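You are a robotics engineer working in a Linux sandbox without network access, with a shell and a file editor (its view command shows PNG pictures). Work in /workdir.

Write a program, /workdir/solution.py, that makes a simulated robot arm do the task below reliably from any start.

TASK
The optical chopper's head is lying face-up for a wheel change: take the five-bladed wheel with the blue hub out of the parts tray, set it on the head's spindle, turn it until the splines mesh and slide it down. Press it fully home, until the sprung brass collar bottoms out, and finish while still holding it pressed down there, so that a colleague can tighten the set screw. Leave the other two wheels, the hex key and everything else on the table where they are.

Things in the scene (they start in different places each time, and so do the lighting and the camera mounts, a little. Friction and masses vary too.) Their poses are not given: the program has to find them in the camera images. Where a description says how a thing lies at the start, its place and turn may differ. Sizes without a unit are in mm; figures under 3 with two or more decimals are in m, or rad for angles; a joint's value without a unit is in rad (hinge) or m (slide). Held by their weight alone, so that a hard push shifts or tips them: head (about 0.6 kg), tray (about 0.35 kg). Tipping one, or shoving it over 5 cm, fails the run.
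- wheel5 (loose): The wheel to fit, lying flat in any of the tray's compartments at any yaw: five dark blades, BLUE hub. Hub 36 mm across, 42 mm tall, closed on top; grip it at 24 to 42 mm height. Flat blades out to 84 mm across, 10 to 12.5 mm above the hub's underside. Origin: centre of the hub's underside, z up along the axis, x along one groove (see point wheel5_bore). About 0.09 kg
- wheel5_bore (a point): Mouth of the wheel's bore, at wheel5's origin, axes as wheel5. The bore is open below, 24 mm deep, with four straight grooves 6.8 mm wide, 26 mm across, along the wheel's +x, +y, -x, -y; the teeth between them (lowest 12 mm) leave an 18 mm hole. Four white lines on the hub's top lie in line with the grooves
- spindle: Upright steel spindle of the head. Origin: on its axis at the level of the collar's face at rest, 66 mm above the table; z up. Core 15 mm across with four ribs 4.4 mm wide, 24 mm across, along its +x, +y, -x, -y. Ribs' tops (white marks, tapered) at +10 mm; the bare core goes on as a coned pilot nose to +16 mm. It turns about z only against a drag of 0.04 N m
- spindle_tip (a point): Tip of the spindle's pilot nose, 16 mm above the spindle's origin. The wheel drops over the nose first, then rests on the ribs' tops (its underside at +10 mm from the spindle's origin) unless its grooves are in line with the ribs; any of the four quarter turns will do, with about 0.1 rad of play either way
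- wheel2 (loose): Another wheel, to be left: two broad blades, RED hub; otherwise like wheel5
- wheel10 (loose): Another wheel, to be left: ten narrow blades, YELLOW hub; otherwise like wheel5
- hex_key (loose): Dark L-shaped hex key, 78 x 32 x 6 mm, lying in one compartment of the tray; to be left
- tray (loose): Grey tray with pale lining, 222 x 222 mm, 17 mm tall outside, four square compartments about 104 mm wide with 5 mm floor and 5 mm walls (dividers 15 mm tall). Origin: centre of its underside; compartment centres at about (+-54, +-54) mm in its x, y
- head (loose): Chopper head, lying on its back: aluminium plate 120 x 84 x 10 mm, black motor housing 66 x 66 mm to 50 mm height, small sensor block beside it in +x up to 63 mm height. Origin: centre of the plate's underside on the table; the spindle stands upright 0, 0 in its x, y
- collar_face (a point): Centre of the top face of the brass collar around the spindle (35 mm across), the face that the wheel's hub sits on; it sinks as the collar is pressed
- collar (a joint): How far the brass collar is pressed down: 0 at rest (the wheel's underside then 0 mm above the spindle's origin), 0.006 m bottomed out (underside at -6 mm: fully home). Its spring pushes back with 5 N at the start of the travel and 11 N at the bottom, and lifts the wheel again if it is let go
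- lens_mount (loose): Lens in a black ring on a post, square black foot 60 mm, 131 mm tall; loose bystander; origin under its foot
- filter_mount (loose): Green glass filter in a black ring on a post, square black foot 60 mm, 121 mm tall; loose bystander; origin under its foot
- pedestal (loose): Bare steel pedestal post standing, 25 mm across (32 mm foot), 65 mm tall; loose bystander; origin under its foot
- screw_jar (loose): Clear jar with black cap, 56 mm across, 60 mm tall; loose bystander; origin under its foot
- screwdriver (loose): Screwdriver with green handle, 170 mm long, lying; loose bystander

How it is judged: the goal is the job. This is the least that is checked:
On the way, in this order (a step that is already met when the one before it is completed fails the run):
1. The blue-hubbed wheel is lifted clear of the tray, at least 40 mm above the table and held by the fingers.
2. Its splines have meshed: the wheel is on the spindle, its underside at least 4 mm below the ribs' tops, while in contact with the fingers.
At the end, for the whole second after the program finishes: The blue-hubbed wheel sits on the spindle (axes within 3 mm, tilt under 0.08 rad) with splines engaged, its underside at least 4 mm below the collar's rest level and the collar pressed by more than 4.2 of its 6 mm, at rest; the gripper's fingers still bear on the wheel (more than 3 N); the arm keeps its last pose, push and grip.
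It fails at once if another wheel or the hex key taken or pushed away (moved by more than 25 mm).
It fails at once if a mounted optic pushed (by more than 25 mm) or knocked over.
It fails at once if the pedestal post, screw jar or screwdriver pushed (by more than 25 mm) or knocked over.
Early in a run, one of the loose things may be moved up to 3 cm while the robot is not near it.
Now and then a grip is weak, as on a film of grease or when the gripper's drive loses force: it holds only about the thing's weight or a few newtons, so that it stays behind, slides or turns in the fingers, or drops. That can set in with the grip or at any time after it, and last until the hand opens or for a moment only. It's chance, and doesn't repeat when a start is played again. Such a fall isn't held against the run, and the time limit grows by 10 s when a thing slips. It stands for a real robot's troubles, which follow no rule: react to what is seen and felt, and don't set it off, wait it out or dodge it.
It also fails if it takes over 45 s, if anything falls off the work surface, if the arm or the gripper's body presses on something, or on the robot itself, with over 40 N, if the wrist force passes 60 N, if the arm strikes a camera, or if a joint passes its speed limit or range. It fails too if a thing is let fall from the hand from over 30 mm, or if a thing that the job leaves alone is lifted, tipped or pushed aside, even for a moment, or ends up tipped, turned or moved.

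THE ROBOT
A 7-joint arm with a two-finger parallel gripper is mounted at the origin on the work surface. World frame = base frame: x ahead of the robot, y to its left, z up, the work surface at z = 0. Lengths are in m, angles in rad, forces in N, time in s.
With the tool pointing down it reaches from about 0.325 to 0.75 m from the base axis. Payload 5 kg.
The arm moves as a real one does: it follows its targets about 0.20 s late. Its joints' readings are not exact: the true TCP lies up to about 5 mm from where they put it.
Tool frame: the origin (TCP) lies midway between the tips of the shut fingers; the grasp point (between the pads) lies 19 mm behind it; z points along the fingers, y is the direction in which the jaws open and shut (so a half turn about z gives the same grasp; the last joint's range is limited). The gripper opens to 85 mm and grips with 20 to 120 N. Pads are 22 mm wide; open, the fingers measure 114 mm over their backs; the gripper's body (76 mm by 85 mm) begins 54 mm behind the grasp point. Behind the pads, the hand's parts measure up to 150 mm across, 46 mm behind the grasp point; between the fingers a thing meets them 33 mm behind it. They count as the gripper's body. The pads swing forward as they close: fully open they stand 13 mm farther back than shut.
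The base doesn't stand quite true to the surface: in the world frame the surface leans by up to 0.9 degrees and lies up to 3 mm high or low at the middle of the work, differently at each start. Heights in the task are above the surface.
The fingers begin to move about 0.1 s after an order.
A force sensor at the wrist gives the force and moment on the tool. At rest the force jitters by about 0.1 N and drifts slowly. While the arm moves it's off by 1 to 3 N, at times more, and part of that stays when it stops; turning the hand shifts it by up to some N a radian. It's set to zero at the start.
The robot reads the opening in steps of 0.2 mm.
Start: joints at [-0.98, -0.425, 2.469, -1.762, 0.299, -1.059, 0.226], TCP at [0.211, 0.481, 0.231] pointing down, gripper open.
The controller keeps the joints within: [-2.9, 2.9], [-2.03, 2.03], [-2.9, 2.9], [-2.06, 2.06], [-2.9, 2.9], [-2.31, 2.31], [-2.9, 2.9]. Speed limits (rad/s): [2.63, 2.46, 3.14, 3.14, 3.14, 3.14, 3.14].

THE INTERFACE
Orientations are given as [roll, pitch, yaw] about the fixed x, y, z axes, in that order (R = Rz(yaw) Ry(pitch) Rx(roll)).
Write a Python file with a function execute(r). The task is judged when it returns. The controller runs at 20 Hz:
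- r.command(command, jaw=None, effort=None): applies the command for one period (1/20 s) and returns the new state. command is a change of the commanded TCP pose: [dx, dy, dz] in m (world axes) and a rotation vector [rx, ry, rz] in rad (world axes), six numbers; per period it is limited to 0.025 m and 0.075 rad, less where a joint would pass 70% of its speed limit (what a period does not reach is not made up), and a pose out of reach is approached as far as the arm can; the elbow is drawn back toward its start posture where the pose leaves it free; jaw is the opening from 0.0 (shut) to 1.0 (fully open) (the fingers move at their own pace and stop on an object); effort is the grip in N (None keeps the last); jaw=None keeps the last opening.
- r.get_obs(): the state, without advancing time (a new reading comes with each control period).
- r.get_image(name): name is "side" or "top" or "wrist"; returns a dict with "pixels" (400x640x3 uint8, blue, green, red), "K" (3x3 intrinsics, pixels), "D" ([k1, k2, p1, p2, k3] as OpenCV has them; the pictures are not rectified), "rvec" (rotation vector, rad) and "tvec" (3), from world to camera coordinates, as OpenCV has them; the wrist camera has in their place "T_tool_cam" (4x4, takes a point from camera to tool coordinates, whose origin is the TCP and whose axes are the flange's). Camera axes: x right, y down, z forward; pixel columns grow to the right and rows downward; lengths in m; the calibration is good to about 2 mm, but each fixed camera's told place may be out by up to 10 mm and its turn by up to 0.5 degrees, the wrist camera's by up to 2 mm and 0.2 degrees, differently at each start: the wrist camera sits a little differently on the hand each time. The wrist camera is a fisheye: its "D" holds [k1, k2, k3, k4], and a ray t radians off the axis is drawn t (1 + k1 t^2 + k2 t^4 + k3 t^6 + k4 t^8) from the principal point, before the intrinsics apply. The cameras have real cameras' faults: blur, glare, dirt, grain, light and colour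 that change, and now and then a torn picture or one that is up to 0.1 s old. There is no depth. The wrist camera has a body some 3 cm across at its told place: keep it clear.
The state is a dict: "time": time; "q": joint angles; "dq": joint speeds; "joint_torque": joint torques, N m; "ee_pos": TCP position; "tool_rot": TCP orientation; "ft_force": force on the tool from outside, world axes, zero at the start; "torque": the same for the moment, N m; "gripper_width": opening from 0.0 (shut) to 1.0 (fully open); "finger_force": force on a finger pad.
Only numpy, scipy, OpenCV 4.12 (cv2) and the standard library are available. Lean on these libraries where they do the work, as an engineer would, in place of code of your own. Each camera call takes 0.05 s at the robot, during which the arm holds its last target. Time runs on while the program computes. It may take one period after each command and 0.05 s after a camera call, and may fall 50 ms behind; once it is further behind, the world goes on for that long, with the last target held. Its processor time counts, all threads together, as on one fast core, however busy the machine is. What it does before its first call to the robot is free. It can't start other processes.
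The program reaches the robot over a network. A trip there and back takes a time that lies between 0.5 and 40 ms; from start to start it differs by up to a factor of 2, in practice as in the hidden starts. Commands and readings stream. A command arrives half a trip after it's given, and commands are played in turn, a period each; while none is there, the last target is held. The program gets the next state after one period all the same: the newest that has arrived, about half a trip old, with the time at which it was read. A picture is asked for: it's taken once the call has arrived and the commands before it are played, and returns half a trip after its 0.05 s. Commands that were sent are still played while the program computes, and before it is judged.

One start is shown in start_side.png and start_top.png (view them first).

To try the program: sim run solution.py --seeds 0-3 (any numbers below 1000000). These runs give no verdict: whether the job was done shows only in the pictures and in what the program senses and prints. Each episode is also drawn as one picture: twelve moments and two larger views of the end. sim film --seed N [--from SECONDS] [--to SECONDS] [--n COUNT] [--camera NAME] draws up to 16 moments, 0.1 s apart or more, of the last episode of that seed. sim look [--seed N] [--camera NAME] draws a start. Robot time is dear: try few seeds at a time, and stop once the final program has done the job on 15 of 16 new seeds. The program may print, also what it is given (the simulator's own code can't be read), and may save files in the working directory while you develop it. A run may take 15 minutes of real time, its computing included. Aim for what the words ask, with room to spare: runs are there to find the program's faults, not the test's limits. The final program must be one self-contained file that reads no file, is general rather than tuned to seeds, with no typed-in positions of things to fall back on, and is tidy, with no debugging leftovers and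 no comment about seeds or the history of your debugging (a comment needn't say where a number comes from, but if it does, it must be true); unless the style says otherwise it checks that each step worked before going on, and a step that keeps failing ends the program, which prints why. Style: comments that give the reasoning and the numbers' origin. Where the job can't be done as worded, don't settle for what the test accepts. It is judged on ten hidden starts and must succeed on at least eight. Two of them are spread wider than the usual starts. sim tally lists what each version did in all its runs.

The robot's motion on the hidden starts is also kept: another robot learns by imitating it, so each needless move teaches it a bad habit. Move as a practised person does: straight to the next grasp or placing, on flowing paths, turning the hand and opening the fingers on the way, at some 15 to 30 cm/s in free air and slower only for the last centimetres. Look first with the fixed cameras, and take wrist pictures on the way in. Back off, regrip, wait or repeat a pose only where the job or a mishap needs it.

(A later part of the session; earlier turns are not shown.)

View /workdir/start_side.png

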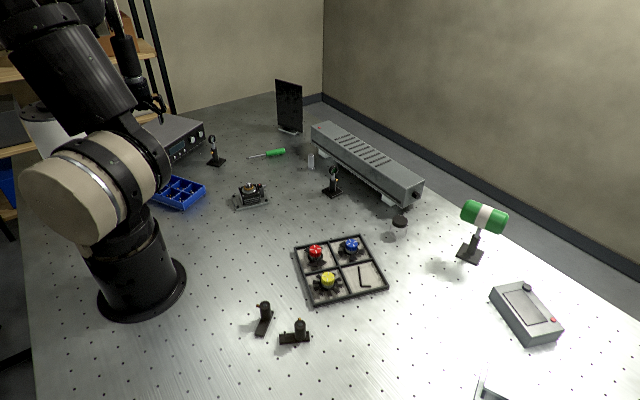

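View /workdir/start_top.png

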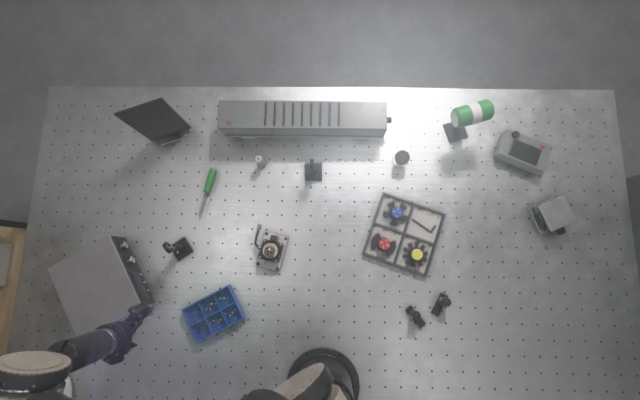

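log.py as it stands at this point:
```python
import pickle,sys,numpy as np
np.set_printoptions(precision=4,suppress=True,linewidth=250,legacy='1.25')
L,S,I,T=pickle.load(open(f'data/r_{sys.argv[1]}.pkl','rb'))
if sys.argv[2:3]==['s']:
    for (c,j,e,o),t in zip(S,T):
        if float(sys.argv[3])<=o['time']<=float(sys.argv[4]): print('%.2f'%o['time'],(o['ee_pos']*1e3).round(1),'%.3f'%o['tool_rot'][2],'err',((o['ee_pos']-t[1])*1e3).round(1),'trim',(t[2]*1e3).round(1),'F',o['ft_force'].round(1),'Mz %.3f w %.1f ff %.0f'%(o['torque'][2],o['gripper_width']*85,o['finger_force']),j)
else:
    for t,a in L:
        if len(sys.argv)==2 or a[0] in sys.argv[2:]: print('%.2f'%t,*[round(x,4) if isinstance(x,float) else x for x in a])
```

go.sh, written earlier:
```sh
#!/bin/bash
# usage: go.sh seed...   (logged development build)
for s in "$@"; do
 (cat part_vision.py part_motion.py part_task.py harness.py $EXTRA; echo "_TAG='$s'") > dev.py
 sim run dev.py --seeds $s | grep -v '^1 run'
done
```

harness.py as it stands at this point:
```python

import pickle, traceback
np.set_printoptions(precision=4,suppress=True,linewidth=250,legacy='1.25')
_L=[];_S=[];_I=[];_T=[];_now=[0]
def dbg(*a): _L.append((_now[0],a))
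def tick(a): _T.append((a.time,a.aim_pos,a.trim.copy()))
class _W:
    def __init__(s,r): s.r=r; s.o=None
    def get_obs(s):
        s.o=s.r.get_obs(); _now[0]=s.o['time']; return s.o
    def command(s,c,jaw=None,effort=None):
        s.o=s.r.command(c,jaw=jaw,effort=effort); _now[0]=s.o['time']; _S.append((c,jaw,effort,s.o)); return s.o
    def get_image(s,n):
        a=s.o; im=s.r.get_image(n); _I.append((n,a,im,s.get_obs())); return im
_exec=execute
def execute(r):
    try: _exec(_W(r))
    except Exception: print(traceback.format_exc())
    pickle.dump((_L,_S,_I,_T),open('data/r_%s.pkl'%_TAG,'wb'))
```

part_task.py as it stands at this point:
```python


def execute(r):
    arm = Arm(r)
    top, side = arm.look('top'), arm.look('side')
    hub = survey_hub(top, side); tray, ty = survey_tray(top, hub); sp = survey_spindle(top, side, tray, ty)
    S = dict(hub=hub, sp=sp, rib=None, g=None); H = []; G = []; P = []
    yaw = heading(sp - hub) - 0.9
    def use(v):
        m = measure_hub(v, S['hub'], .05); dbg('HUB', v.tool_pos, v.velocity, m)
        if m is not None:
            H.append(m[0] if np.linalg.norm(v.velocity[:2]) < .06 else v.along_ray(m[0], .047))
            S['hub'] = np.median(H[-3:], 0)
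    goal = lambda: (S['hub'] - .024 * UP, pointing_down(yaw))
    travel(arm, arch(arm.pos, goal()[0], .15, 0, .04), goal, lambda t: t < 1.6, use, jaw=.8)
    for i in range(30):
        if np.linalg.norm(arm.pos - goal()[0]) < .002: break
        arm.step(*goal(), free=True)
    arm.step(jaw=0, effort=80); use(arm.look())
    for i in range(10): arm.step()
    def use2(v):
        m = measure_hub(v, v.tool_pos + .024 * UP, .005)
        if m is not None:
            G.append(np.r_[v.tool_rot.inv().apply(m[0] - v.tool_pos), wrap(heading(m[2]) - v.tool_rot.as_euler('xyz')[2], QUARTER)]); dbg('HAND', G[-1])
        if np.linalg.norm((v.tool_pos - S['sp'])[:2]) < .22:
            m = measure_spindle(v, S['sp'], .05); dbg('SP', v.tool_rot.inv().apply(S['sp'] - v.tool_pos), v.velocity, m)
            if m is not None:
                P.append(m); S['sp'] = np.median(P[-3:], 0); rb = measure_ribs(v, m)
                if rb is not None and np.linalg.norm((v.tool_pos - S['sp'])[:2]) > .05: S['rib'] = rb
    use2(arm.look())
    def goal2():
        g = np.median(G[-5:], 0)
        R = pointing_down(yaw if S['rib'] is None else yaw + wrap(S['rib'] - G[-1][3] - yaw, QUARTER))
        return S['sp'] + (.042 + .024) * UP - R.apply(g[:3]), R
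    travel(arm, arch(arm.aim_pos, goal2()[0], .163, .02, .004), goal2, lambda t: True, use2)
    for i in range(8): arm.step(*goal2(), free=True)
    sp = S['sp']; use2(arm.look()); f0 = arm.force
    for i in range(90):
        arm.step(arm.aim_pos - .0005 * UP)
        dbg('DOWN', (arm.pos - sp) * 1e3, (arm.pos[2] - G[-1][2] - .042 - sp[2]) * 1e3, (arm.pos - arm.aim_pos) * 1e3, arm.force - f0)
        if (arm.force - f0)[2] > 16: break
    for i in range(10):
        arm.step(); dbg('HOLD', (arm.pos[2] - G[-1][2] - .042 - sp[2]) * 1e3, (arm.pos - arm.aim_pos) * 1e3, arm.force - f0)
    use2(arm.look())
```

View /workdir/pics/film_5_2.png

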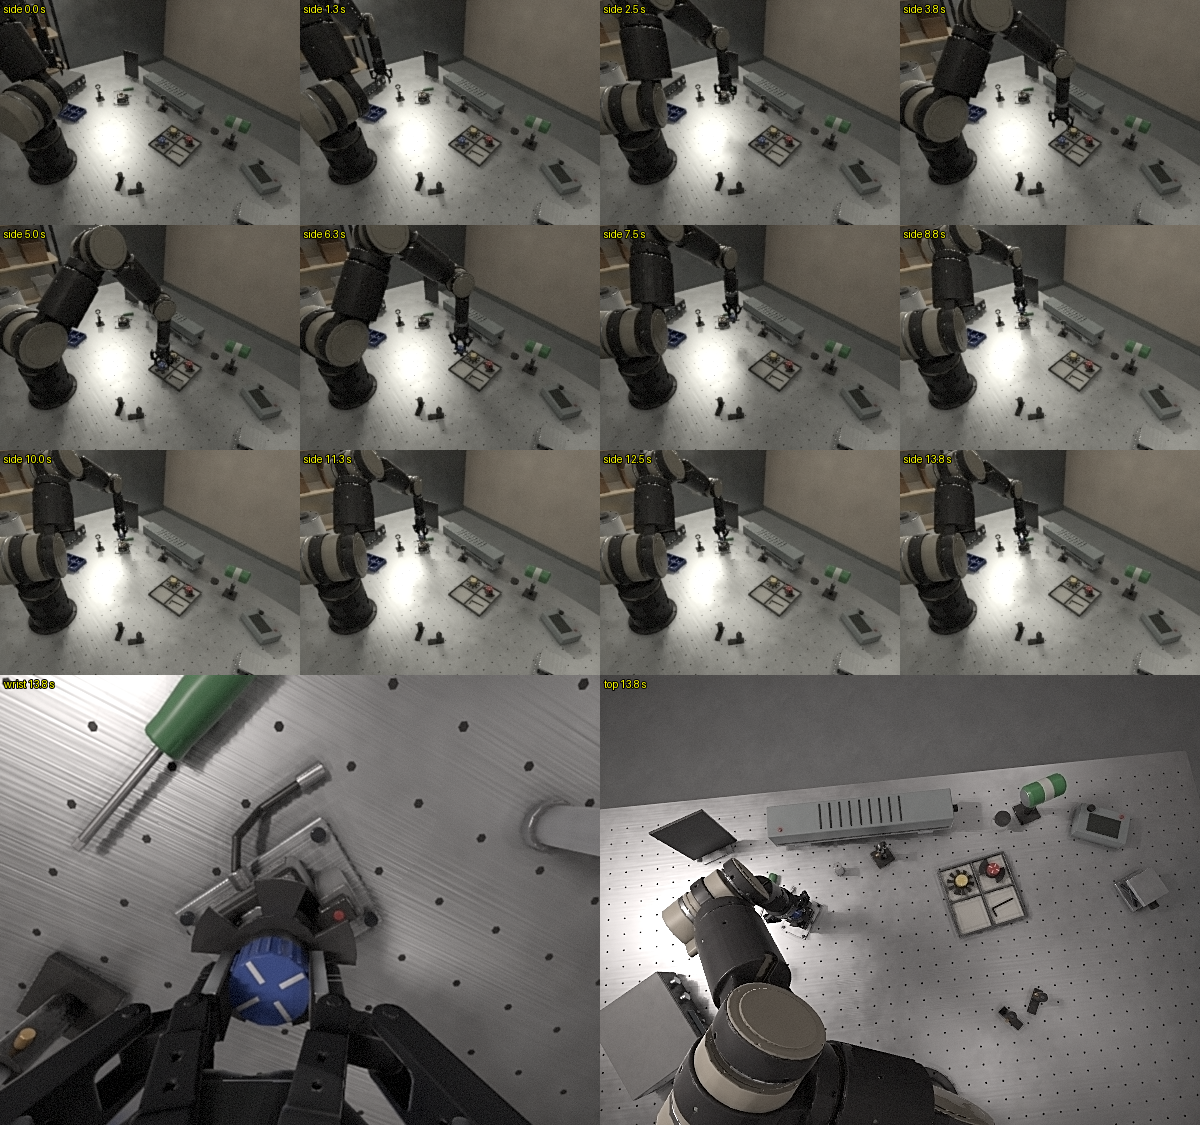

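```bash
cd /workdir; cat > harness.py <<'E'

import pickle, traceback
_now=[0];_F=[]
def _w(k,x): pickle.dump((k,x),_F[0]); _F[0].flush()
def dbg(*a): _w(0,(_now[0],a))
def tick(a): _w(3,(a.time,a.aim_pos,a.trim.copy()))
class _W:
    def __init__(s,r): s.r=r; s.o=None
    def get_obs(s):
        s.o=s.r.get_obs(); _now[0]=s.o['time']; return s.o
    def command(s,c,jaw=None,effort=None):
        s.o=s.r.command(c,jaw=jaw,effort=effort); _now[0]=s.o['time']; _w(1,(c,jaw,effort,s.o)); return s.o
    def get_image(s,n):
        a=s.o; im=s.r.get_image(n); _w(2,(n,a,im,s.get_obs())); return im
_exec=execute
def execute(r):
    _F.append(open('data/r_%s.pkl'%_TAG,'wb'))
    _exec(_W(r))
E
cat > ld.py <<'E'
import pickle,numpy as np
np.set_printoptions(precision=4,suppress=True,linewidth=250,legacy='1.25')
def load(s):
    o=[[],[],[],[]];f=open(f'data/r_{s}.pkl','rb')
    while True:
        try: k,x=pickle.load(f)
        except Exception: return o
        o[k].append(x)
E
sed -i 's/^L,S,I,T=.*/from ld import load\nL,S,I,T=load(sys.argv[1])/' log.py
sed -i 's/for i in range(90)/for i in range(160)/; s/arm.step(arm.aim_pos - .0005 \* UP)/arm.step(arm.aim_pos - (.0005 if (arm.force-f0)[2]<3 else .0001) * UP)/' part_task.py
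./go.sh 2; python3 log.py 2; python3 log.py 2 s 4 7
```

```text
seed 2: ran (17.05 s, 0.11 s of it while the program computed)
  peaks (forces smoothed over 0.04 s; joint_speed as a share of its limit): {'wrist_N': 44.51, 'joint_speed': 0.26}
seed 2 drawn, picture: /workdir/pics/film_6_2.png
0.12 survey_hub 0.5555 [ 0.543 -0.225  0.047]
0.12 survey_tray 0.4345 [ 0.609 -0.27   0.016] 0.2094
0.12 survey_spindle 1.0876 [0.582 0.285 0.066]
3.15 ecc 0.2631 0.9496
3.15 axis [0.0289 0.0441 0.9986]
3.15 HUB [ 0.5295 -0.0825  0.1514] [ 0.0333 -0.2654 -0.0062] (array([ 0.5387, -0.2124,  0.0601]), array([0., 0., 1.]), array([0.4355, 0.9002, 0.    ]))
3.42 ecc 0.2385 0.9372
3.42 axis [-0.0069 -0.0064  1.    ]
3.42 HUB [ 0.5343 -0.1486  0.1492] [ 0.0096 -0.2155 -0.0134] (array([ 0.5374, -0.2215,  0.0522]), array([0., 0., 1.]), array([0.4371, 0.8994, 0.    ]))
3.68 ecc 0.2664 0.9872
3.68 axis [ 0.0012 -0.0512  0.9987]
3.68 HUB [ 0.5344 -0.1977  0.1347] [ 0.0068 -0.1274 -0.1248] (array([ 0.5361, -0.2252,  0.0471]), array([0., 0., 1.]), array([0.4345, 0.9007, 0.    ]))
3.95 ecc 0.2595 0.9922
3.95 axis [ 0.0228 -0.0276  0.9994]
3.95 HUB [ 0.5343 -0.2184  0.0957] [ 0.0169 -0.0128 -0.1492] (array([ 0.5359, -0.2262,  0.0459]), array([0., 0., 1.]), array([0.4299, 0.9029, 0.    ]))
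4.22 ecc 0.2536 0.9936
4.22 axis [ 0.0168 -0.0099  0.9998]
4.22 HUB [ 0.5366 -0.2204  0.0616] [ 0.0111 -0.0099 -0.0979] (array([ 0.5354, -0.2268,  0.0447]), array([0., 0., 1.]), array([0.4295, 0.9031, 0.    ]))
4.48 ecc 0.2611 0.9933
4.48 axis [ 0.0111 -0.0066  0.9999]
4.48 HUB [ 0.5369 -0.2237  0.0391] [ 0.0008 -0.0103 -0.0683] (array([ 0.535 , -0.2271,  0.0438]), array([0., 0., 1.]), array([0.4287, 0.9034, 0.    ]))
4.95 ecc 0.254 0.9944
4.95 axis [ 0.0009 -0.0112  0.9999]
4.95 HUB [ 0.5359 -0.2264  0.0214] [ 0.0017 -0.0022 -0.0036] (array([ 0.5345, -0.2275,  0.0424]), array([0., 0., 1.]), array([0.4278, 0.9039, 0.    ]))
5.52 ecc 0.2329 0.8923
5.52 axis [ 0.0221 -0.1432  0.9895]
5.52 HAND [-0.0042 -0.0007 -0.0177  0.5386]
5.63 ecc 0.2327 0.8927
5.63 axis [ 0.0215 -0.1416  0.9897]
5.63 HAND [-0.0042 -0.0007 -0.0177  0.5384]
5.90 ecc 0.2244 0.8828
5.90 axis [ 0.0289 -0.159   0.9868]
5.90 HAND [-0.0038 -0.0006 -0.0181  0.5401]
6.17 ecc 0.1864 0.8796
6.17 axis [ 0.0254 -0.1674  0.9856]
6.17 HAND [-0.0037 -0.0006 -0.0182  0.5394]
6.43 ecc 0.1837 0.883
6.43 axis [ 0.012  -0.1654  0.9861]
6.43 HAND [-0.0042 -0.0007 -0.0174  0.5383]
6.69 ecc 0.1856 0.8825
6.69 axis [ 0.0174 -0.1618  0.9867]
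6.69 HAND [-0.0042 -0.0007 -0.0174  0.5395]
6.96 ecc 0.2195 0.8798
6.96 axis [ 0.0228 -0.1578  0.9872]
6.96 HAND [-0.0039 -0.0006 -0.0178  0.5384]
7.22 ecc 0.187 0.8844
7.22 axis [ 0.0248 -0.1471  0.9888]
7.22 HAND [-0.0041 -0.0006 -0.0176  0.5392]
7.49 ecc 0.2103 0.88
7.49 axis [ 0.022  -0.1507  0.9883]
7.49 HAND [-0.0039 -0.0006 -0.0178  0.5384]
7.49 ring 0.0375 [0.526 0.217 0.066] [1.0, 0.47, 0.4, 1.0]
7.49 SP [ 0.1216 -0.1509  0.0971] [0.0328 0.2561 0.0057] None
7.75 ecc 0.1761 0.8824
7.75 axis [ 0.0209 -0.1404  0.9899]
7.75 HAND [-0.004  -0.0006 -0.0177  0.5379]
7.75 ring 0.0575 [0.513 0.226 0.066] [0.52, 0.69, 0.94, 0.57]
7.75 SP [ 0.082  -0.1038  0.0969] [0.0262 0.2232 0.0044] None
8.02 ecc 0.1878 0.8838
8.02 axis [ 0.0216 -0.1388  0.9901]
8.02 HAND [-0.0041 -0.0006 -0.0176  0.5384]
8.02 ring 0.1029 [0.516 0.227 0.066] [0.86, 0.9, 0.96, 0.87]
8.02 misfit 0.0004
8.02 SP [ 0.0468 -0.0616  0.0966] [ 0.0219  0.1862 -0.0063] [0.5867 0.2947 0.0715]
8.02 ribs 0.5812 57
8.28 ecc 0.2323 0.8758
8.28 axis [ 0.0176 -0.1294  0.9914]
8.28 HAND [-0.0044 -0.0007 -0.0171  0.5387]
8.28 ring 0.1122 [0.5187 0.2357 0.0715] [0.91, 0.93, 0.41, 0.93]
8.28 misfit 0.0005
8.28 SP [ 0.0266 -0.0337  0.0866] [ 0.0291  0.1631 -0.0221] [0.5874 0.2945 0.0725]
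8.28 ribs 0.8365 57
8.55 ecc 0.2235 0.8497
8.55 axis [ 0.0093 -0.1175  0.993 ]
8.55 HAND [-0.004  -0.0006 -0.0177  0.5375]
8.55 ring 0.0382 [0.517  0.2376 0.072 ] [0.79, 0.54, 0.93, 0.92]
8.55 misfit 0.0003
8.55 SP [ 0.005  -0.011   0.0731] [ 0.0093  0.0681 -0.0625] [0.5862 0.2943 0.0701]
8.55 ribs 0.765 56
8.81 ecc 0.2152 0.8367
8.81 axis [ 0.0111 -0.106   0.9943]
8.81 HAND [-0.0042 -0.0006 -0.0175  0.5383]
8.81 ring 0.0246 [0.5187 0.2275 0.0715] [0.72, 0.4, 0.52, 0.9]
8.81 SP [-0.002  -0.0009  0.0581] [ 0.0076  0.0156 -0.0432] None
9.38 ecc 0.2195 0.8342
9.38 axis [ 0.0076 -0.1128  0.9936]
9.38 HAND [-0.0041 -0.0006 -0.0176  0.5384]
9.38 ring 0.0127 [0.5177 0.2225 0.0715] [0.87, 0.19, 0.38, 0.87]
9.38 SP [-0.0039 -0.0005  0.0474] [ 0.0001 -0.0003 -0.0001] None
9.43 DOWN [ 3.7609  1.3333 47.5049] 23.068 [-0.1952  0.0909 -0.4252] [-0.0078  0.1248  0.2238]
9.47 DOWN [ 3.8294  1.3676 47.6956] 23.2586 [-0.1267  0.1251  0.2655] [ 0.1486 -0.0226  0.0873]
9.53 DOWN [ 3.9436  1.3658 47.817 ] 23.38 [-0.0125  0.1233  0.8869] [-0.2446 -0.371  -0.0066]
9.57 DOWN [ 4.0282  1.3564 47.7389] 23.3019 [0.0721 0.114  1.3088] [-0.0735 -0.4289  0.1543]
9.62 DOWN [ 4.0632  1.3336 47.4528] 23.0158 [0.1071 0.0912 1.5227] [-0.337  -0.2661  0.5382]
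9.68 DOWN [ 4.0051  1.3569 46.9966] 22.5597 [0.049  0.1145 1.5666] [0.0441 0.1654 0.442 ]
9.72 DOWN [ 3.9196  1.38   46.4817] 22.0447 [-0.0365  0.1375  1.5516] [ 0.2238 -0.2443  0.2064]
9.78 DOWN [ 3.8801  1.3946 45.9965] 21.5596 [-0.076   0.1521  1.5664] [-0.0879 -0.1578  0.1232]
9.82 DOWN [ 3.886   1.4    45.5429] 21.106 [-0.0701  0.1576  1.6129] [ 0.0517 -0.0884 -0.0456]
9.88 DOWN [ 3.9114  1.3788 45.0786] 20.6417 [-0.0447  0.1364  1.6485] [-0.191   0.2962 -0.1836]
9.93 DOWN [ 3.9723  1.3494 44.6429] 20.206 [0.0162 0.107  1.7129] [-0.3824 -0.2956 -0.1942]
9.97 DOWN [ 3.9641  1.3346 44.1731] 19.7362 [0.008  0.0921 1.7431] [ 0.1528 -0.3431  0.1727]
10.03 DOWN [ 3.9709  1.3177 43.6247] 19.1877 [0.0148 0.0752 1.6946] [-0.2292  0.6347  0.4382]
10.07 DOWN [ 3.9297  1.2979 43.0536] 18.6167 [-0.0264  0.0555  1.6236] [-0.0112 -0.0611  0.0749]
10.12 DOWN [ 3.9212  1.2434 42.4528] 18.0159 [-0.0349  0.001   1.5228] [ 0.2762 -0.1965 -0.1767]
10.18 DOWN [ 3.8957  1.2359 41.8999] 17.4629 [-0.0604 -0.0066  1.4698] [ 0.1104  0.1475 -0.0437]
10.22 DOWN [ 3.8721  1.2285 41.3472] 16.9102 [-0.084  -0.014   1.4171] [ 0.0911 -0.1659 -0.0506]
10.28 DOWN [ 3.8685  1.2204 40.8038] 16.3669 [-0.0876 -0.022   1.3737] [ 0.146  -0.1396 -0.3001]
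10.32 DOWN [ 3.8849  1.1809 40.2911] 15.8541 [-0.0712 -0.0615  1.361 ] [ 0.4817 -0.2531 -0.4859]
10.38 DOWN [ 3.8623  1.2023 39.7889] 15.352 [-0.0938 -0.0401  1.3589] [-0.248  -0.0526 -0.0006]
10.43 DOWN [ 3.8677  1.2172 39.3136] 14.8766 [-0.0884 -0.0252  1.3835] [-0.0599 -0.0365 -0.0508]
10.47 DOWN [ 3.8614  1.2217 38.8278] 14.3908 [-0.0947 -0.0208  1.3977] [-0.1715  0.0096 -0.3422]
10.53 DOWN [ 3.872   1.194  38.3432] 13.9063 [-0.0841 -0.0485  1.4132] [-0.0324  0.2629 -0.2554]
10.57 DOWN [ 3.8942  1.2282 37.8571] 13.4202 [-0.0619 -0.0142  1.427 ] [ 0.0018  0.1223 -0.2648]
10.62 DOWN [ 3.876   1.2138 37.3473] 12.9103 [-0.0801 -0.0287  1.4172] [ 0.1325  0.1431 -0.2068]
10.68 DOWN [ 3.8828  1.2337 36.8469] 12.4099 [-0.0733 -0.0087  1.4168] [ 0.5296  0.5828 -0.17  ]
10.72 DOWN [ 3.8816  1.2076 36.3323] 11.8953 [-0.0745 -0.0348  1.4022] [ 0.3731  0.7118 -0.0043]
10.78 DOWN [ 3.8673  1.2387 35.8278] 11.3909 [-0.0888 -0.0038  1.3978] [0.4353 0.2699 0.0573]
10.82 DOWN [ 3.8734  1.2178 35.3237] 10.8867 [-0.0827 -0.0246  1.3936] [ 0.0978 -0.1567  0.0601]
10.88 DOWN [ 3.8882  1.1825 34.815 ] 10.3781 [-0.0679 -0.0599  1.385 ] [-0.2655  0.0141  0.1918]
10.93 DOWN [ 3.8609  1.2174 34.303 ] 9.866 [-0.0952 -0.025   1.3729] [ 0.2338 -0.2765  0.2563]
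10.97 DOWN [ 3.894   1.218  33.8305] 9.3935 [-0.0621 -0.0244  1.4004] [0.3579 0.0514 0.217 ]
11.03 DOWN [ 3.8734  1.2076 33.3093] 8.8724 [-0.0827 -0.0349  1.3793] [ 0.0612 -0.2372  0.3084]
11.07 DOWN [ 3.897   1.1971 32.8334] 8.3964 [-0.0591 -0.0453  1.4033] [ 0.3357 -0.0867  0.437 ]
11.12 DOWN [ 3.9036  1.1875 32.3241] 7.8872 [-0.0525 -0.055   1.394 ] [0.0439 0.1677 0.5062]
11.18 DOWN [ 3.8966  1.1937 31.8207] 7.3837 [-0.0595 -0.0488  1.3906] [0.1095 0.3002 0.9297]
11.22 DOWN [ 3.8801  1.1556 31.3329] 6.896 [-0.0759 -0.0868  1.4029] [-0.4092 -0.731   1.76  ]
11.28 DOWN [ 3.8298  1.0791 30.8418] 6.4048 [-0.1263 -0.1634  1.4117] [-1.0848 -0.5443  2.9121]
11.32 DOWN [ 3.8073  1.0594 30.347 ] 5.9101 [-0.1488 -0.183   1.417 ] [-1.4179 -1.0434  2.325 ]
11.38 DOWN [ 3.8481  1.0879 29.8415] 5.4045 [-0.108  -0.1545  1.4114] [-1.1635 -1.2278  2.2614]
11.43 DOWN [ 3.8636  1.1723 29.3567] 4.9197 [-0.0925 -0.0702  1.4266] [-1.0997 -0.3289  2.8145]
11.47 DOWN [ 3.8727  1.2191 28.8788] 4.4419 [-0.0834 -0.0233  1.4487] [-1.5377 -0.9571  5.5369]
11.53 DOWN [ 3.9098  1.2064 28.4309] 3.994 [-0.0463 -0.036   1.1009] [-1.8071 -0.4901  3.9438]
11.57 DOWN [ 3.8743  1.2577 27.9195] 3.4826 [-0.0818  0.0153  0.6894] [-1.0149 -0.5721 -0.0172]
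11.62 DOWN [ 3.8291  1.2779 27.4049] 2.968 [-0.1269  0.0355  0.6749] [-0.3433 -0.0662 -0.2322]
11.68 DOWN [ 3.8073  1.2025 26.9604] 2.5235 [-0.1488 -0.04    0.7303] [-0.9318 -0.48   -0.1407]
11.72 DOWN [ 3.7822  1.2079 26.6058] 2.1689 [-0.1738 -0.0346  0.8758] [-0.5099 -0.2385  0.5226]
11.78 DOWN [ 3.8335  1.2125 26.2909] 1.8539 [-0.1225 -0.03    1.0608] [-0.476  -0.3324  0.957 ]
11.82 DOWN [ 3.851   1.2073 25.931 ] 1.494 [-0.1051 -0.0351  1.2009] [-0.7498 -0.6228  1.9909]
11.88 DOWN [ 3.8694  1.2199 25.5617] 1.1248 [-0.0867 -0.0225  1.3317] [-0.1871 -0.5074  0.5208]
11.93 DOWN [ 3.8861  1.2523 25.1257] 0.6887 [-0.07    0.0098  1.3956] [-0.4615 -0.6545  0.7613]
11.97 DOWN [ 3.8793  1.2188 24.651 ] 0.2141 [-0.0768 -0.0236  1.421 ] [-0.2889 -0.441   0.9084]
12.03 DOWN [ 3.8619  1.2063 24.1405] -0.2964 [-0.0942 -0.0361  1.4105] [-0.5185 -0.679   0.3529]
12.07 DOWN [ 3.8697  1.175  23.6229] -0.814 [-0.0864 -0.0674  1.3929] [-0.3721 -0.5134  0.2486]
12.12 DOWN [ 3.8572  1.1892 23.0786] -1.3584 [-0.0989 -0.0532  1.3485] [-0.4433 -0.5733 -0.2162]
12.18 DOWN [ 3.8303  1.1803 22.5444] -1.8925 [-0.1258 -0.0621  1.3144] [-0.5433 -0.2242 -0.0536]
12.22 DOWN [ 3.852   1.2038 22.0701] -2.3669 [-0.104  -0.0386  1.34  ] [-0.1477 -0.8849  0.3239]
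12.28 DOWN [ 3.8479  1.1691 21.5584] -2.8785 [-0.1082 -0.0733  1.3284] [-0.6017 -0.965   0.4101]
12.32 DOWN [ 3.8681  1.2013 21.0768] -3.3601 [-0.088  -0.0411  1.3468] [-0.4957 -0.4865  0.3271]
12.38 DOWN [ 3.8805  1.2067 20.606 ] -3.831 [-0.0756 -0.0357  1.3759] [-0.543  -0.2836  0.2903]
12.43 DOWN [ 3.8779  1.2293 20.1107] -4.3262 [-0.0782 -0.0132  1.3807] [-0.6313 -0.1797  0.4228]
12.47 DOWN [ 3.8718  1.2621 19.6244] -4.8126 [-0.0843  0.0197  1.3943] [-0.7444 -0.8034  0.4486]
12.53 DOWN [ 3.8731  1.2485 19.1281] -5.3088 [-0.0829  0.0061  1.398 ] [-0.4056 -0.9358  0.0958]
12.57 DOWN [ 3.9008  1.2103 18.6495] -5.7875 [-0.0553 -0.0321  1.4194] [-0.4466 -0.4429  0.0139]
12.62 DOWN [ 3.869   1.2472 18.1311] -6.3058 [-0.0871  0.0047  1.4011] [-0.9916 -0.9191  0.4754]
12.68 DOWN [ 3.8932  1.2203 17.6341] -6.8029 [-0.0629 -0.0221  1.404 ] [-0.9913 -0.6143  0.6025]
12.72 DOWN [ 3.8923  1.2302 17.1203] -7.3167 [-0.0638 -0.0122  1.3902] [-0.2971 -0.8088  0.7586]
12.78 DOWN [ 3.8768  1.2489 16.6177] -7.8192 [-0.0793  0.0064  1.3876] [-0.5404  0.0554  0.4054]
12.82 DOWN [ 3.8952  1.2212 16.1668] -8.2702 [-0.0609 -0.0212  1.4367] [-1.904   0.0031  5.6892]
12.88 DOWN [ 3.9326  1.263  15.74  ] -8.697 [-0.0235  0.0205  1.1099] [-2.2253 -0.1749  6.2207]
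12.93 DOWN [ 4.0082  1.2848 15.3443] -9.0927 [0.0521 0.0423 0.8142] [-2.288  -0.5737  6.3552]
12.97 DOWN [ 3.9766  1.2855 14.9028] -9.5342 [0.0205 0.043  0.4727] [-1.864  -0.4374  6.6611]
13.03 DOWN [ 3.9942  1.3211 14.5982] -9.8388 [0.0381 0.0787 0.2681] [-1.9482 -0.1686  7.2289]
13.07 DOWN [ 4.018   1.2806 14.3534] -10.0835 [0.0619 0.0382 0.1234] [-1.663  -0.3457  7.3039]
13.12 DOWN [ 4.0148  1.3043 14.1719] -10.2651 [0.0587 0.0618 0.0418] [-1.867  -0.1997  7.5907]
13.18 DOWN [ 4.0037  1.3    14.0318] -10.4052 [0.0476 0.0576 0.0017] [-2.0837 -0.5449  7.6176]
13.22 DOWN [ 4.0126  1.2584 13.9297] -10.5072 [ 0.0565  0.016  -0.0003] [-2.2402 -0.5464  7.6759]
13.28 DOWN [ 4.015   1.3019 13.8608] -10.5761 [0.0589 0.0594 0.0308] [-2.25   -0.3299  7.9969]
13.32 DOWN [ 4.0274  1.2859 13.7727] -10.6643 [0.0713 0.0435 0.0426] [-2.2962 -0.5792  7.9698]
13.38 DOWN [ 4.0163  1.2986 13.6854] -10.7516 [0.0603 0.0562 0.0553] [-2.2271 -0.7219  7.9373]
13.43 DOWN [ 4.0349  1.3039 13.6033] -10.8337 [0.0788 0.0615 0.0732] [-2.5039 -0.9206  8.1166]
13.47 DOWN [ 4.0299  1.2916 13.5154] -10.9216 [0.0738 0.0492 0.0853] [-2.3955 -0.8331  8.1272]
13.53 DOWN [ 4.0285  1.2975 13.399 ] -11.0379 [0.0724 0.055  0.0689] [-2.5313 -0.7262  8.3568]
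13.57 DOWN [ 4.0167  1.2886 13.2781] -11.1588 [0.0606 0.0461 0.0481] [-2.7028 -0.8061  8.2973]
13.62 DOWN [ 4.0279  1.3015 13.1936] -11.2434 [0.0718 0.0591 0.0635] [-2.5654 -0.8697  8.6409]
13.68 DOWN [ 4.0106  1.285  13.085 ] -11.352 [0.0545 0.0425 0.0549] [-2.3544 -0.7113  8.5955]
13.72 DOWN [ 4.0395  1.3011 13.0056] -11.4314 [0.0834 0.0587 0.0755] [-2.5854 -0.7182  8.4479]
13.78 DOWN [ 4.0203  1.3248 12.906 ] -11.5309 [0.0642 0.0823 0.0759] [-2.2881 -0.5493  8.7809]
13.82 DOWN [ 4.0172  1.3098 12.8012] -11.6357 [0.0611 0.0674 0.0712] [-2.4374 -0.9814  8.7619]
13.88 DOWN [ 4.0502  1.3073 12.7242] -11.7127 [0.0941 0.0649 0.0942] [-2.4966 -0.7018  8.7724]
13.93 DOWN [ 4.0199  1.3201 12.6049] -11.8321 [0.0638 0.0777 0.0748] [-2.2784 -0.5486  9.0164]
13.97 DOWN [ 4.0397  1.3332 12.5356] -11.9014 [0.0836 0.0908 0.1055] [-2.4617 -0.6693  9.0079]
14.03 DOWN [ 4.0416  1.3147 12.4407] -11.9962 [0.0855 0.0723 0.1107] [-2.6567 -0.7264  8.9934]
14.07 DOWN [ 4.0434  1.3191 12.3398] -12.0971 [0.0873 0.0767 0.1098] [-2.4499 -0.7357  9.2253]
14.12 DOWN [ 4.0223  1.314  12.2286] -12.2083 [0.0662 0.0716 0.0986] [-2.5154 -0.7348  9.0967]
14.18 DOWN [ 4.0414  1.2944 12.1363] -12.3006 [0.0853 0.0519 0.1063] [-2.435  -0.6419  9.5139]
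14.22 DOWN [ 4.0321  1.332  12.0431] -12.3939 [0.076  0.0896 0.113 ] [-2.6167 -0.6968  9.5018]
14.28 DOWN [ 4.0434  1.322  11.9569] -12.48 [0.0873 0.0795 0.1268] [-2.6361 -0.6748  9.4074]
14.32 DOWN [ 4.0417  1.327  11.8361] -12.6008 [0.0856 0.0846 0.1061] [-2.4939 -0.3929  9.503 ]
14.38 DOWN [ 4.0373  1.3184 11.7475] -12.6895 [0.0812 0.076  0.1174] [-2.5268 -0.765   9.7686]
14.43 DOWN [ 4.0645  1.3111 11.6657] -12.7713 [0.1084 0.0687 0.1356] [-2.5379 -0.6834  9.9792]
14.47 DOWN [ 4.0469  1.3322 11.5657] -12.8713 [0.0908 0.0898 0.1356] [-2.7031 -0.6765 10.0207]
14.53 DOWN [ 4.0437  1.3257 11.4552] -12.9817 [0.0876 0.0833 0.1252] [-2.9188 -0.5614  9.987 ]
14.57 DOWN [ 4.0571  1.3431 11.391 ] -13.046 [0.101  0.1006 0.1609] [-2.8805 -0.5097 10.271 ]
14.62 DOWN [ 4.0505  1.3052 11.2776] -13.1593 [0.0944 0.0627 0.1476] [-2.8394 -0.4399 10.5331]
14.68 DOWN [ 4.0338  1.3156 11.1851] -13.2518 [0.0777 0.0732 0.155 ] [-2.7064 -0.3748 10.4978]
14.72 DOWN [ 4.0268  1.3029 11.0669] -13.3701 [0.0707 0.0605 0.1368] [-2.7583 -0.5916 10.6735]
14.78 DOWN [ 4.0375  1.3349 10.998 ] -13.4389 [0.0814 0.0925 0.168 ] [-2.636  -0.4155 10.7487]
14.82 DOWN [ 4.0922  1.3195 10.9051] -13.5319 [0.1361 0.0771 0.175 ] [-2.6066 -0.5507 10.5878]
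14.88 DOWN [ 4.1012  1.3263 10.8058] -13.6311 [0.1451 0.0838 0.1758] [-2.533  -0.5001 10.6718]
14.93 DOWN [ 4.1206  1.324  10.7379] -13.6991 [0.1646 0.0815 0.2078] [-2.8161 -0.4283 10.7963]
14.97 DOWN [ 4.1134  1.3624 10.63  ] -13.8069 [0.1573 0.1199 0.2   ] [-2.7351 -0.6439 10.9751]
15.03 DOWN [ 4.126   1.3194 10.5138] -13.9231 [0.1699 0.0769 0.1838] [-2.8335 -0.5212 11.0441]
15.07 DOWN [ 4.1254  1.3489 10.4387] -13.9983 [0.1693 0.1064 0.2086] [-2.7448 -0.3348 11.2595]
15.12 DOWN [ 4.1395  1.3268 10.3618] -14.0752 [0.1834 0.0843 0.2317] [-3.4116 -0.2284 14.972 ]
15.18 DOWN [ 4.1412  1.3365 10.3203] -14.1167 [0.1851 0.0941 0.2902] [-4.2574  0.0831 17.5054]
15.22 HOLD -14.1331 [0.2225 0.0945 0.2737] [-4.6458 -0.2178 19.6953]
15.28 HOLD -14.151 [0.2464 0.1173 0.2558] [-5.3397 -0.3217 21.7776]
15.32 HOLD -14.1821 [0.2435 0.1103 0.2248] [-5.6661 -0.1055 24.0789]
15.38 HOLD -14.1997 [0.2748 0.1063 0.2071] [-6.0796  0.0266 25.7612]
15.43 HOLD -14.2025 [0.2953 0.0954 0.2044] [-6.2139  0.0904 27.5086]
15.47 HOLD -14.229 [0.2826 0.0855 0.1779] [-6.6781  0.1793 29.2546]
15.53 HOLD -14.2503 [0.274  0.1496 0.1566] [-6.7959  0.3704 30.7078]
15.57 HOLD -14.2622 [0.2769 0.1158 0.1447] [-7.0911  0.7313 32.155 ]
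15.62 HOLD -14.2647 [0.3061 0.0904 0.1422] [-7.1911  0.8382 33.6827]
15.68 HOLD -14.3181 [0.2747 0.1138 0.0888] [-7.2438  1.1896 34.9711]
15.74 ecc 0.2066 0.8369
15.74 axis [ 0.0132 -0.1012  0.9948]
15.74 HAND [-0.004  -0.0006 -0.0179  0.538 ]
15.74 SP [-0.0044 -0.0007  0.0101] [ 0.0004 -0.      0.0003] None
4.00 [ 535.7 -219.2   80.8] 0.600 err [-0.1  4.8 23.5] trim [-0.9 -2.3  0.6  0.1 -1.4 -4.9] F [ 0.7  0.6 -0.5] Mz -0.007 w 68.0 ff 0 0.8
4.05 [ 535.6 -219.4   74.3] 0.601 err [-0.2  4.9 21.9] trim [-0.8 -1.9  0.6  0.  -1.  -4.1] F [ 1.5 -1.8 -1.3] Mz -0.005 w 68.0 ff 0 0.8
4.10 [ 535.8 -219.8   68.5] 0.601 err [-0.1  4.9 20.6] trim [-0.8 -1.4  0.5  0.1 -0.5 -3.4] F [-0.4 -1.4 -0.2] Mz -0.011 w 68.0 ff 0 0.8
4.15 [ 536.4 -220.3   63.3] 0.601 err [ 0.5  4.6 22.2] trim [-0.8 -1.1  0.3  0.  -0.  -2.6] F [-1.8 -0.8  0.2] Mz -0.026 w 68.0 ff 0 0.8
4.27 [ 537.3 -221.5   52. ] 0.600 err [ 1.4  3.7 16.8] trim [-0.7 -0.7  0.2  0.   0.2 -2. ] F [ 0.8 -0.5 -0.4] Mz -0.011 w 68.0 ff 0 0.8
4.32 [ 537.  -222.2   47.7] 0.599 err [ 1.   3.3 15.6] trim [-0.5 -0.5  0.3  0.1  0.  -1.4] F [-0.2 -0.7  0.2] Mz -0.001 w 68.0 ff 0 0.8
4.37 [ 536.8 -222.9   43.8] 0.598 err [ 0.9  2.9 14.4] trim [-0.4 -0.2  0.4  0.2  0.  -1. ] F [-1.7 -0.6  0.1] Mz -0.015 w 68.0 ff 0 0.8
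4.42 [ 536.9 -223.5   40.2] 0.597 err [ 1.   2.4 14.4] trim [-0.3 -0.1  0.4  0.3 -0.  -0.8] F [-1.6 -1.3 -0.2] Mz -0.014 w 68.0 ff 0 0.8
4.53 [ 536.7 -224.7   32.4] 0.596 err [0.9 1.5 9. ] trim [-0.2 -0.   0.5  0.4 -0.1 -0.6] F [-1.8 -0.7  0.7] Mz -0.018 w 68.0 ff 0 0.8
4.58 [ 536.3 -225.1   29.6] 0.596 err [0.6 1.3 7.6] trim [-0.1  0.   0.6  0.4 -0.2 -0.5] F [-0.8 -0.7  0.1] Mz -0.016 w 68.0 ff 0 0.8
4.63 [ 536.  -225.4   27.3] 0.596 err [0.4 1.1 6.1] trim [-0.1  0.1  0.6  0.5 -0.2 -0.4] F [-0.7 -1.   0.6] Mz -0.003 w 68.0 ff 0 0.8
4.68 [ 536.  -225.7   25.5] 0.595 err [0.6 1.1 4.8] trim [-0.1  0.1  0.6  0.5 -0.1 -0.3] F [-0.8 -1.4  0.8] Mz -0.013 w 68.0 ff 0 None
4.73 [ 535.9 -225.9   23.9] 0.595 err [0.5 0.9 3.2] trim [-0.1  0.1  0.5  0.5 -0.  -0.3] F [ 0.3 -1.1  0.7] Mz 0.004 w 68.0 ff 0 None
4.78 [ 535.9 -226.1   22.7] 0.595 err [0.5 0.8 2.1] trim [-0.1  0.1  0.5  0.5  0.  -0.2] F [-0.1 -0.7 -0.3] Mz -0.017 w 68.0 ff 0 None
4.83 [ 535.8 -226.2   21.9] 0.595 err [0.5 0.6 1.3] trim [-0.1  0.2  0.5  0.5  0.  -0.1] F [ 0.1 -0.5 -0.1] Mz -0.013 w 68.0 ff 0 None
4.88 [ 535.9 -226.4   21.5] 0.595 err [0.5 0.4 0.8] trim [-0.1  0.2  0.5  0.5 -0.  -0.1] F [ 0.  -1.1  0.2] Mz -0.010 w 68.0 ff 0 0
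5.00 [ 536.1 -226.6   21.2] 0.595 err [0.7 0.3 0.5] trim [-0.1  0.2  0.5  0.5 -0.  -0.1] F [-0.4 -0.9 -0.4] Mz -0.008 w 62.2 ff 0 None
5.05 [ 536.2 -226.6   21.2] 0.595 err [0.8 0.3 0.5] trim [-0.1  0.2  0.5  0.5 -0.  -0.1] F [-0.5 -0.8 -0.1] Mz -0.016 w 55.0 ff 0 None
5.10 [ 536.2 -226.5   21.2] 0.595 err [0.8 0.3 0.5] trim [-0.1  0.2  0.5  0.5 -0.  -0.1] F [-0.1 -1.  -0.2] Mz -0.008 w 47.5 ff 0 None
5.15 [ 536.2 -226.5   21.1] 0.595 err [0.8 0.3 0.4] trim [-0.1  0.2  0.5  0.5 -0.  -0.1] F [-0.4 -1.  -0.1] Mz -0.012 w 39.9 ff 0 None
5.20 [ 536.3 -226.6   21.1] 0.595 err [0.9 0.3 0.5] trim [-0.1  0.2  0.5  0.5 -0.  -0.1] F [-7.3  3.6 46.8] Mz -0.003 w 33.6 ff 76 None
5.25 [ 536.4 -226.6   21.2] 0.595 err [1.  0.2 0.5] trim [-0.1  0.2  0.5  0.5 -0.  -0.1] F [-8.6  3.4 46.4] Mz -0.004 w 33.6 ff 75 None
5.30 [ 536.4 -226.6   21.2] 0.595 err [1.  0.2 0.5] trim [-0.1  0.2  0.5  0.5 -0.  -0.1] F [-7.7  2.3 43.7] Mz -0.002 w 33.6 ff 75 None
5.35 [ 536.4 -226.6   21.2] 0.595 err [1.  0.2 0.5] trim [-0.1  0.2  0.5  0.5 -0.  -0.1] F [-7.6  2.6 44. ] Mz -0.011 w 33.6 ff 75 None
5.40 [ 536.4 -226.6   21.2] 0.595 err [1.  0.2 0.6] trim [-0.1  0.2  0.5  0.5 -0.  -0.1] F [-7.6  2.7 44. ] Mz -0.007 w 33.6 ff 75 None
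5.45 [ 536.3 -226.6   21.2] 0.595 err [1.  0.2 0.5] trim [-0.1  0.2  0.5  0.5 -0.  -0.1] F [-7.4  2.7 44. ] Mz -0.008 w 33.6 ff 75 None
5.57 [ 536.4 -226.6   21.2] 0.595 err [ 1.   0.2 -3.6] trim [-0.1  0.2  0.5  0.5 -0.  -0.1] F [-7.5  2.7 43.9] Mz 0.003 w 33.6 ff 75 None
5.68 [ 536.2 -226.6   21.6] 0.595 err [  0.8   0.2 -12.2] trim [ 0.1  0.2  0.6  0.6 -0.3 -0. ] F [-0.5 -1.1 -1. ] Mz -0.013 w 33.5 ff 79 None
5.73 [ 536.  -226.6   22.2] 0.594 err [  0.6   0.3 -19.2] trim [ 0.2  0.3  0.6  0.7 -0.6 -0. ] F [ 0.1 -1.4 -0.9] Mz -0.011 w 33.5 ff 79 None
5.78 [ 535.  -226.7   24. ] 0.593 err [ -0.4  -0.  -26.9] trim [ 0.2  0.3  0.5  0.9 -0.7 -0.1] F [-0.5 -0.7 -0.9] Mz -0.016 w 33.5 ff 79 None
5.83 [ 533.8 -227.2   27.6] 0.593 err [ -1.8  -1.9 -43.2] trim [ 0.1  0.3  0.4  1.  -0.5 -0.3] F [-0.4 -0.3 -1.6] Mz -0.015 w 33.5 ff 79 None
5.95 [ 532.7 -227.9   45.6] 0.592 err [ -3.2  -6.2 -47.9] trim [-0.1  0.2  0.2  1.1  0.2 -0.5] F [-1.7 -1.4 -2.2] Mz -0.015 w 33.5 ff 79 None
6.00 [ 534.1 -227.3   55.8] 0.592 err [ -2.2  -9.2 -50.7] trim [-0.5 -0.  -0.   0.8  1.3 -0.7] F [-0.6 -1.9 -1.6] Mz -0.005 w 33.5 ff 79 None
6.05 [ 534.5 -226.    66.7] 0.592 err [ -2.3 -12.8 -52.3] trim [-0.6 -0.2 -0.1  0.6  1.6 -1. ] F [-2.4 -0.5  0.6] Mz -0.020 w 33.5 ff 79 None
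6.10 [ 534.6 -224.2   78.9] 0.592 err [ -3.3 -23.1 -59.5] trim [-0.7 -0.2  0.1  0.5  1.7 -1.2] F [-1.8 -1.  -2. ] Mz -0.010 w 33.5 ff 79 None
6.22 [ 536.6 -215.7  110.4] 0.590 err [ -3.  -32.  -42.6] trim [-0.7 -0.2  0.3  0.5  1.8 -1.5] F [-0.8 -1.4 -0.5] Mz -0.016 w 33.5 ff 79 None
6.27 [ 538.7 -209.9  122.9] 0.591 err [ -2.1 -38.4 -35.6] trim [-0.7 -0.4  0.3  0.5  1.6 -2.1] F [-0.8 -4.5 -0.3] Mz -0.015 w 33.5 ff 79 None
6.32 [ 540.5 -202.7  133.9] 0.591 err [ -1.5 -44.3 -27.8] trim [-0.4 -0.5  0.4  0.6  0.6 -2.4] F [-0.8 -1.1  0.2] Mz -0.010 w 33.5 ff 79 None
6.37 [ 541.7 -194.   143.3] 0.590 err [ -2.5 -58.3 -19.5] trim [-0.  -0.3  0.7  0.8 -0.6 -2.8] F [-0.9  1.2 -0.2] Mz -0.011 w 33.5 ff 79 None
6.48 [ 544.5 -166.1  158.1] 0.591 err [ -1.9 -53.2  -4.8] trim [ 0.4 -0.2  1.1  1.2 -1.9 -3.2] F [0.3 0.9 1.3] Mz -0.010 w 33.5 ff 79 None
6.53 [ 546.1 -152.7  161.4] 0.595 err [ -1.8 -53.3  -1.5] trim [ 0.7 -0.3  1.3  1.7 -3.2 -3.6] F [ 2.9 -1.9 -0.3] Mz -0.010 w 33.5 ff 79 None
6.58 [ 547.2 -139.7  163.2] 0.596 err [ -2.  -53.8   0.2] trim [ 1.1 -0.2  1.5  2.2 -4.3 -3.3] F [ 0.8 -1.8 -1.4] Mz -0.023 w 33.5 ff 79 None
6.63 [ 547.9 -126.9  163.8] 0.597 err [ -3.6 -63.8   0.9] trim [ 1.5  0.2  1.7  2.8 -5.3 -2.9] F [-2.2 -2.7 -0.9] Mz -0.017 w 33.5 ff 79 None
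6.74 [549.5 -97.3 163.7] 0.597 err [ -4.2 -57.1   0.7] trim [ 1.7  0.5  1.8  3.2 -5.8 -2.6] F [ 2.  -0.4 -1.6] Mz -0.023 w 33.5 ff 79 None
6.79 [550.5 -83.5 163.4] 0.599 err [ -4.5 -56.7   0.4] trim [ 1.8  0.5  1.9  3.3 -5.8 -2.4] F [ 1.2  0.6 -1.1] Mz -0.020 w 33.5 ff 79 None
6.84 [551.6 -70.  163.4] 0.599 err [ -4.7 -56.7   0.3] trim [ 1.9  0.4  1.9  3.2 -5.7 -1.8] F [ 1.6 -0.8 -0. ] Mz -0.016 w 33.5 ff 79 None
6.89 [552.8 -56.5 163.4] 0.598 err [ -5.9 -66.    0.4] trim [ 1.9  0.7  1.9  3.2 -5.6 -1.3] F [-0.2 -1.5  1.3] Mz -0.028 w 33.5 ff 79 None
```

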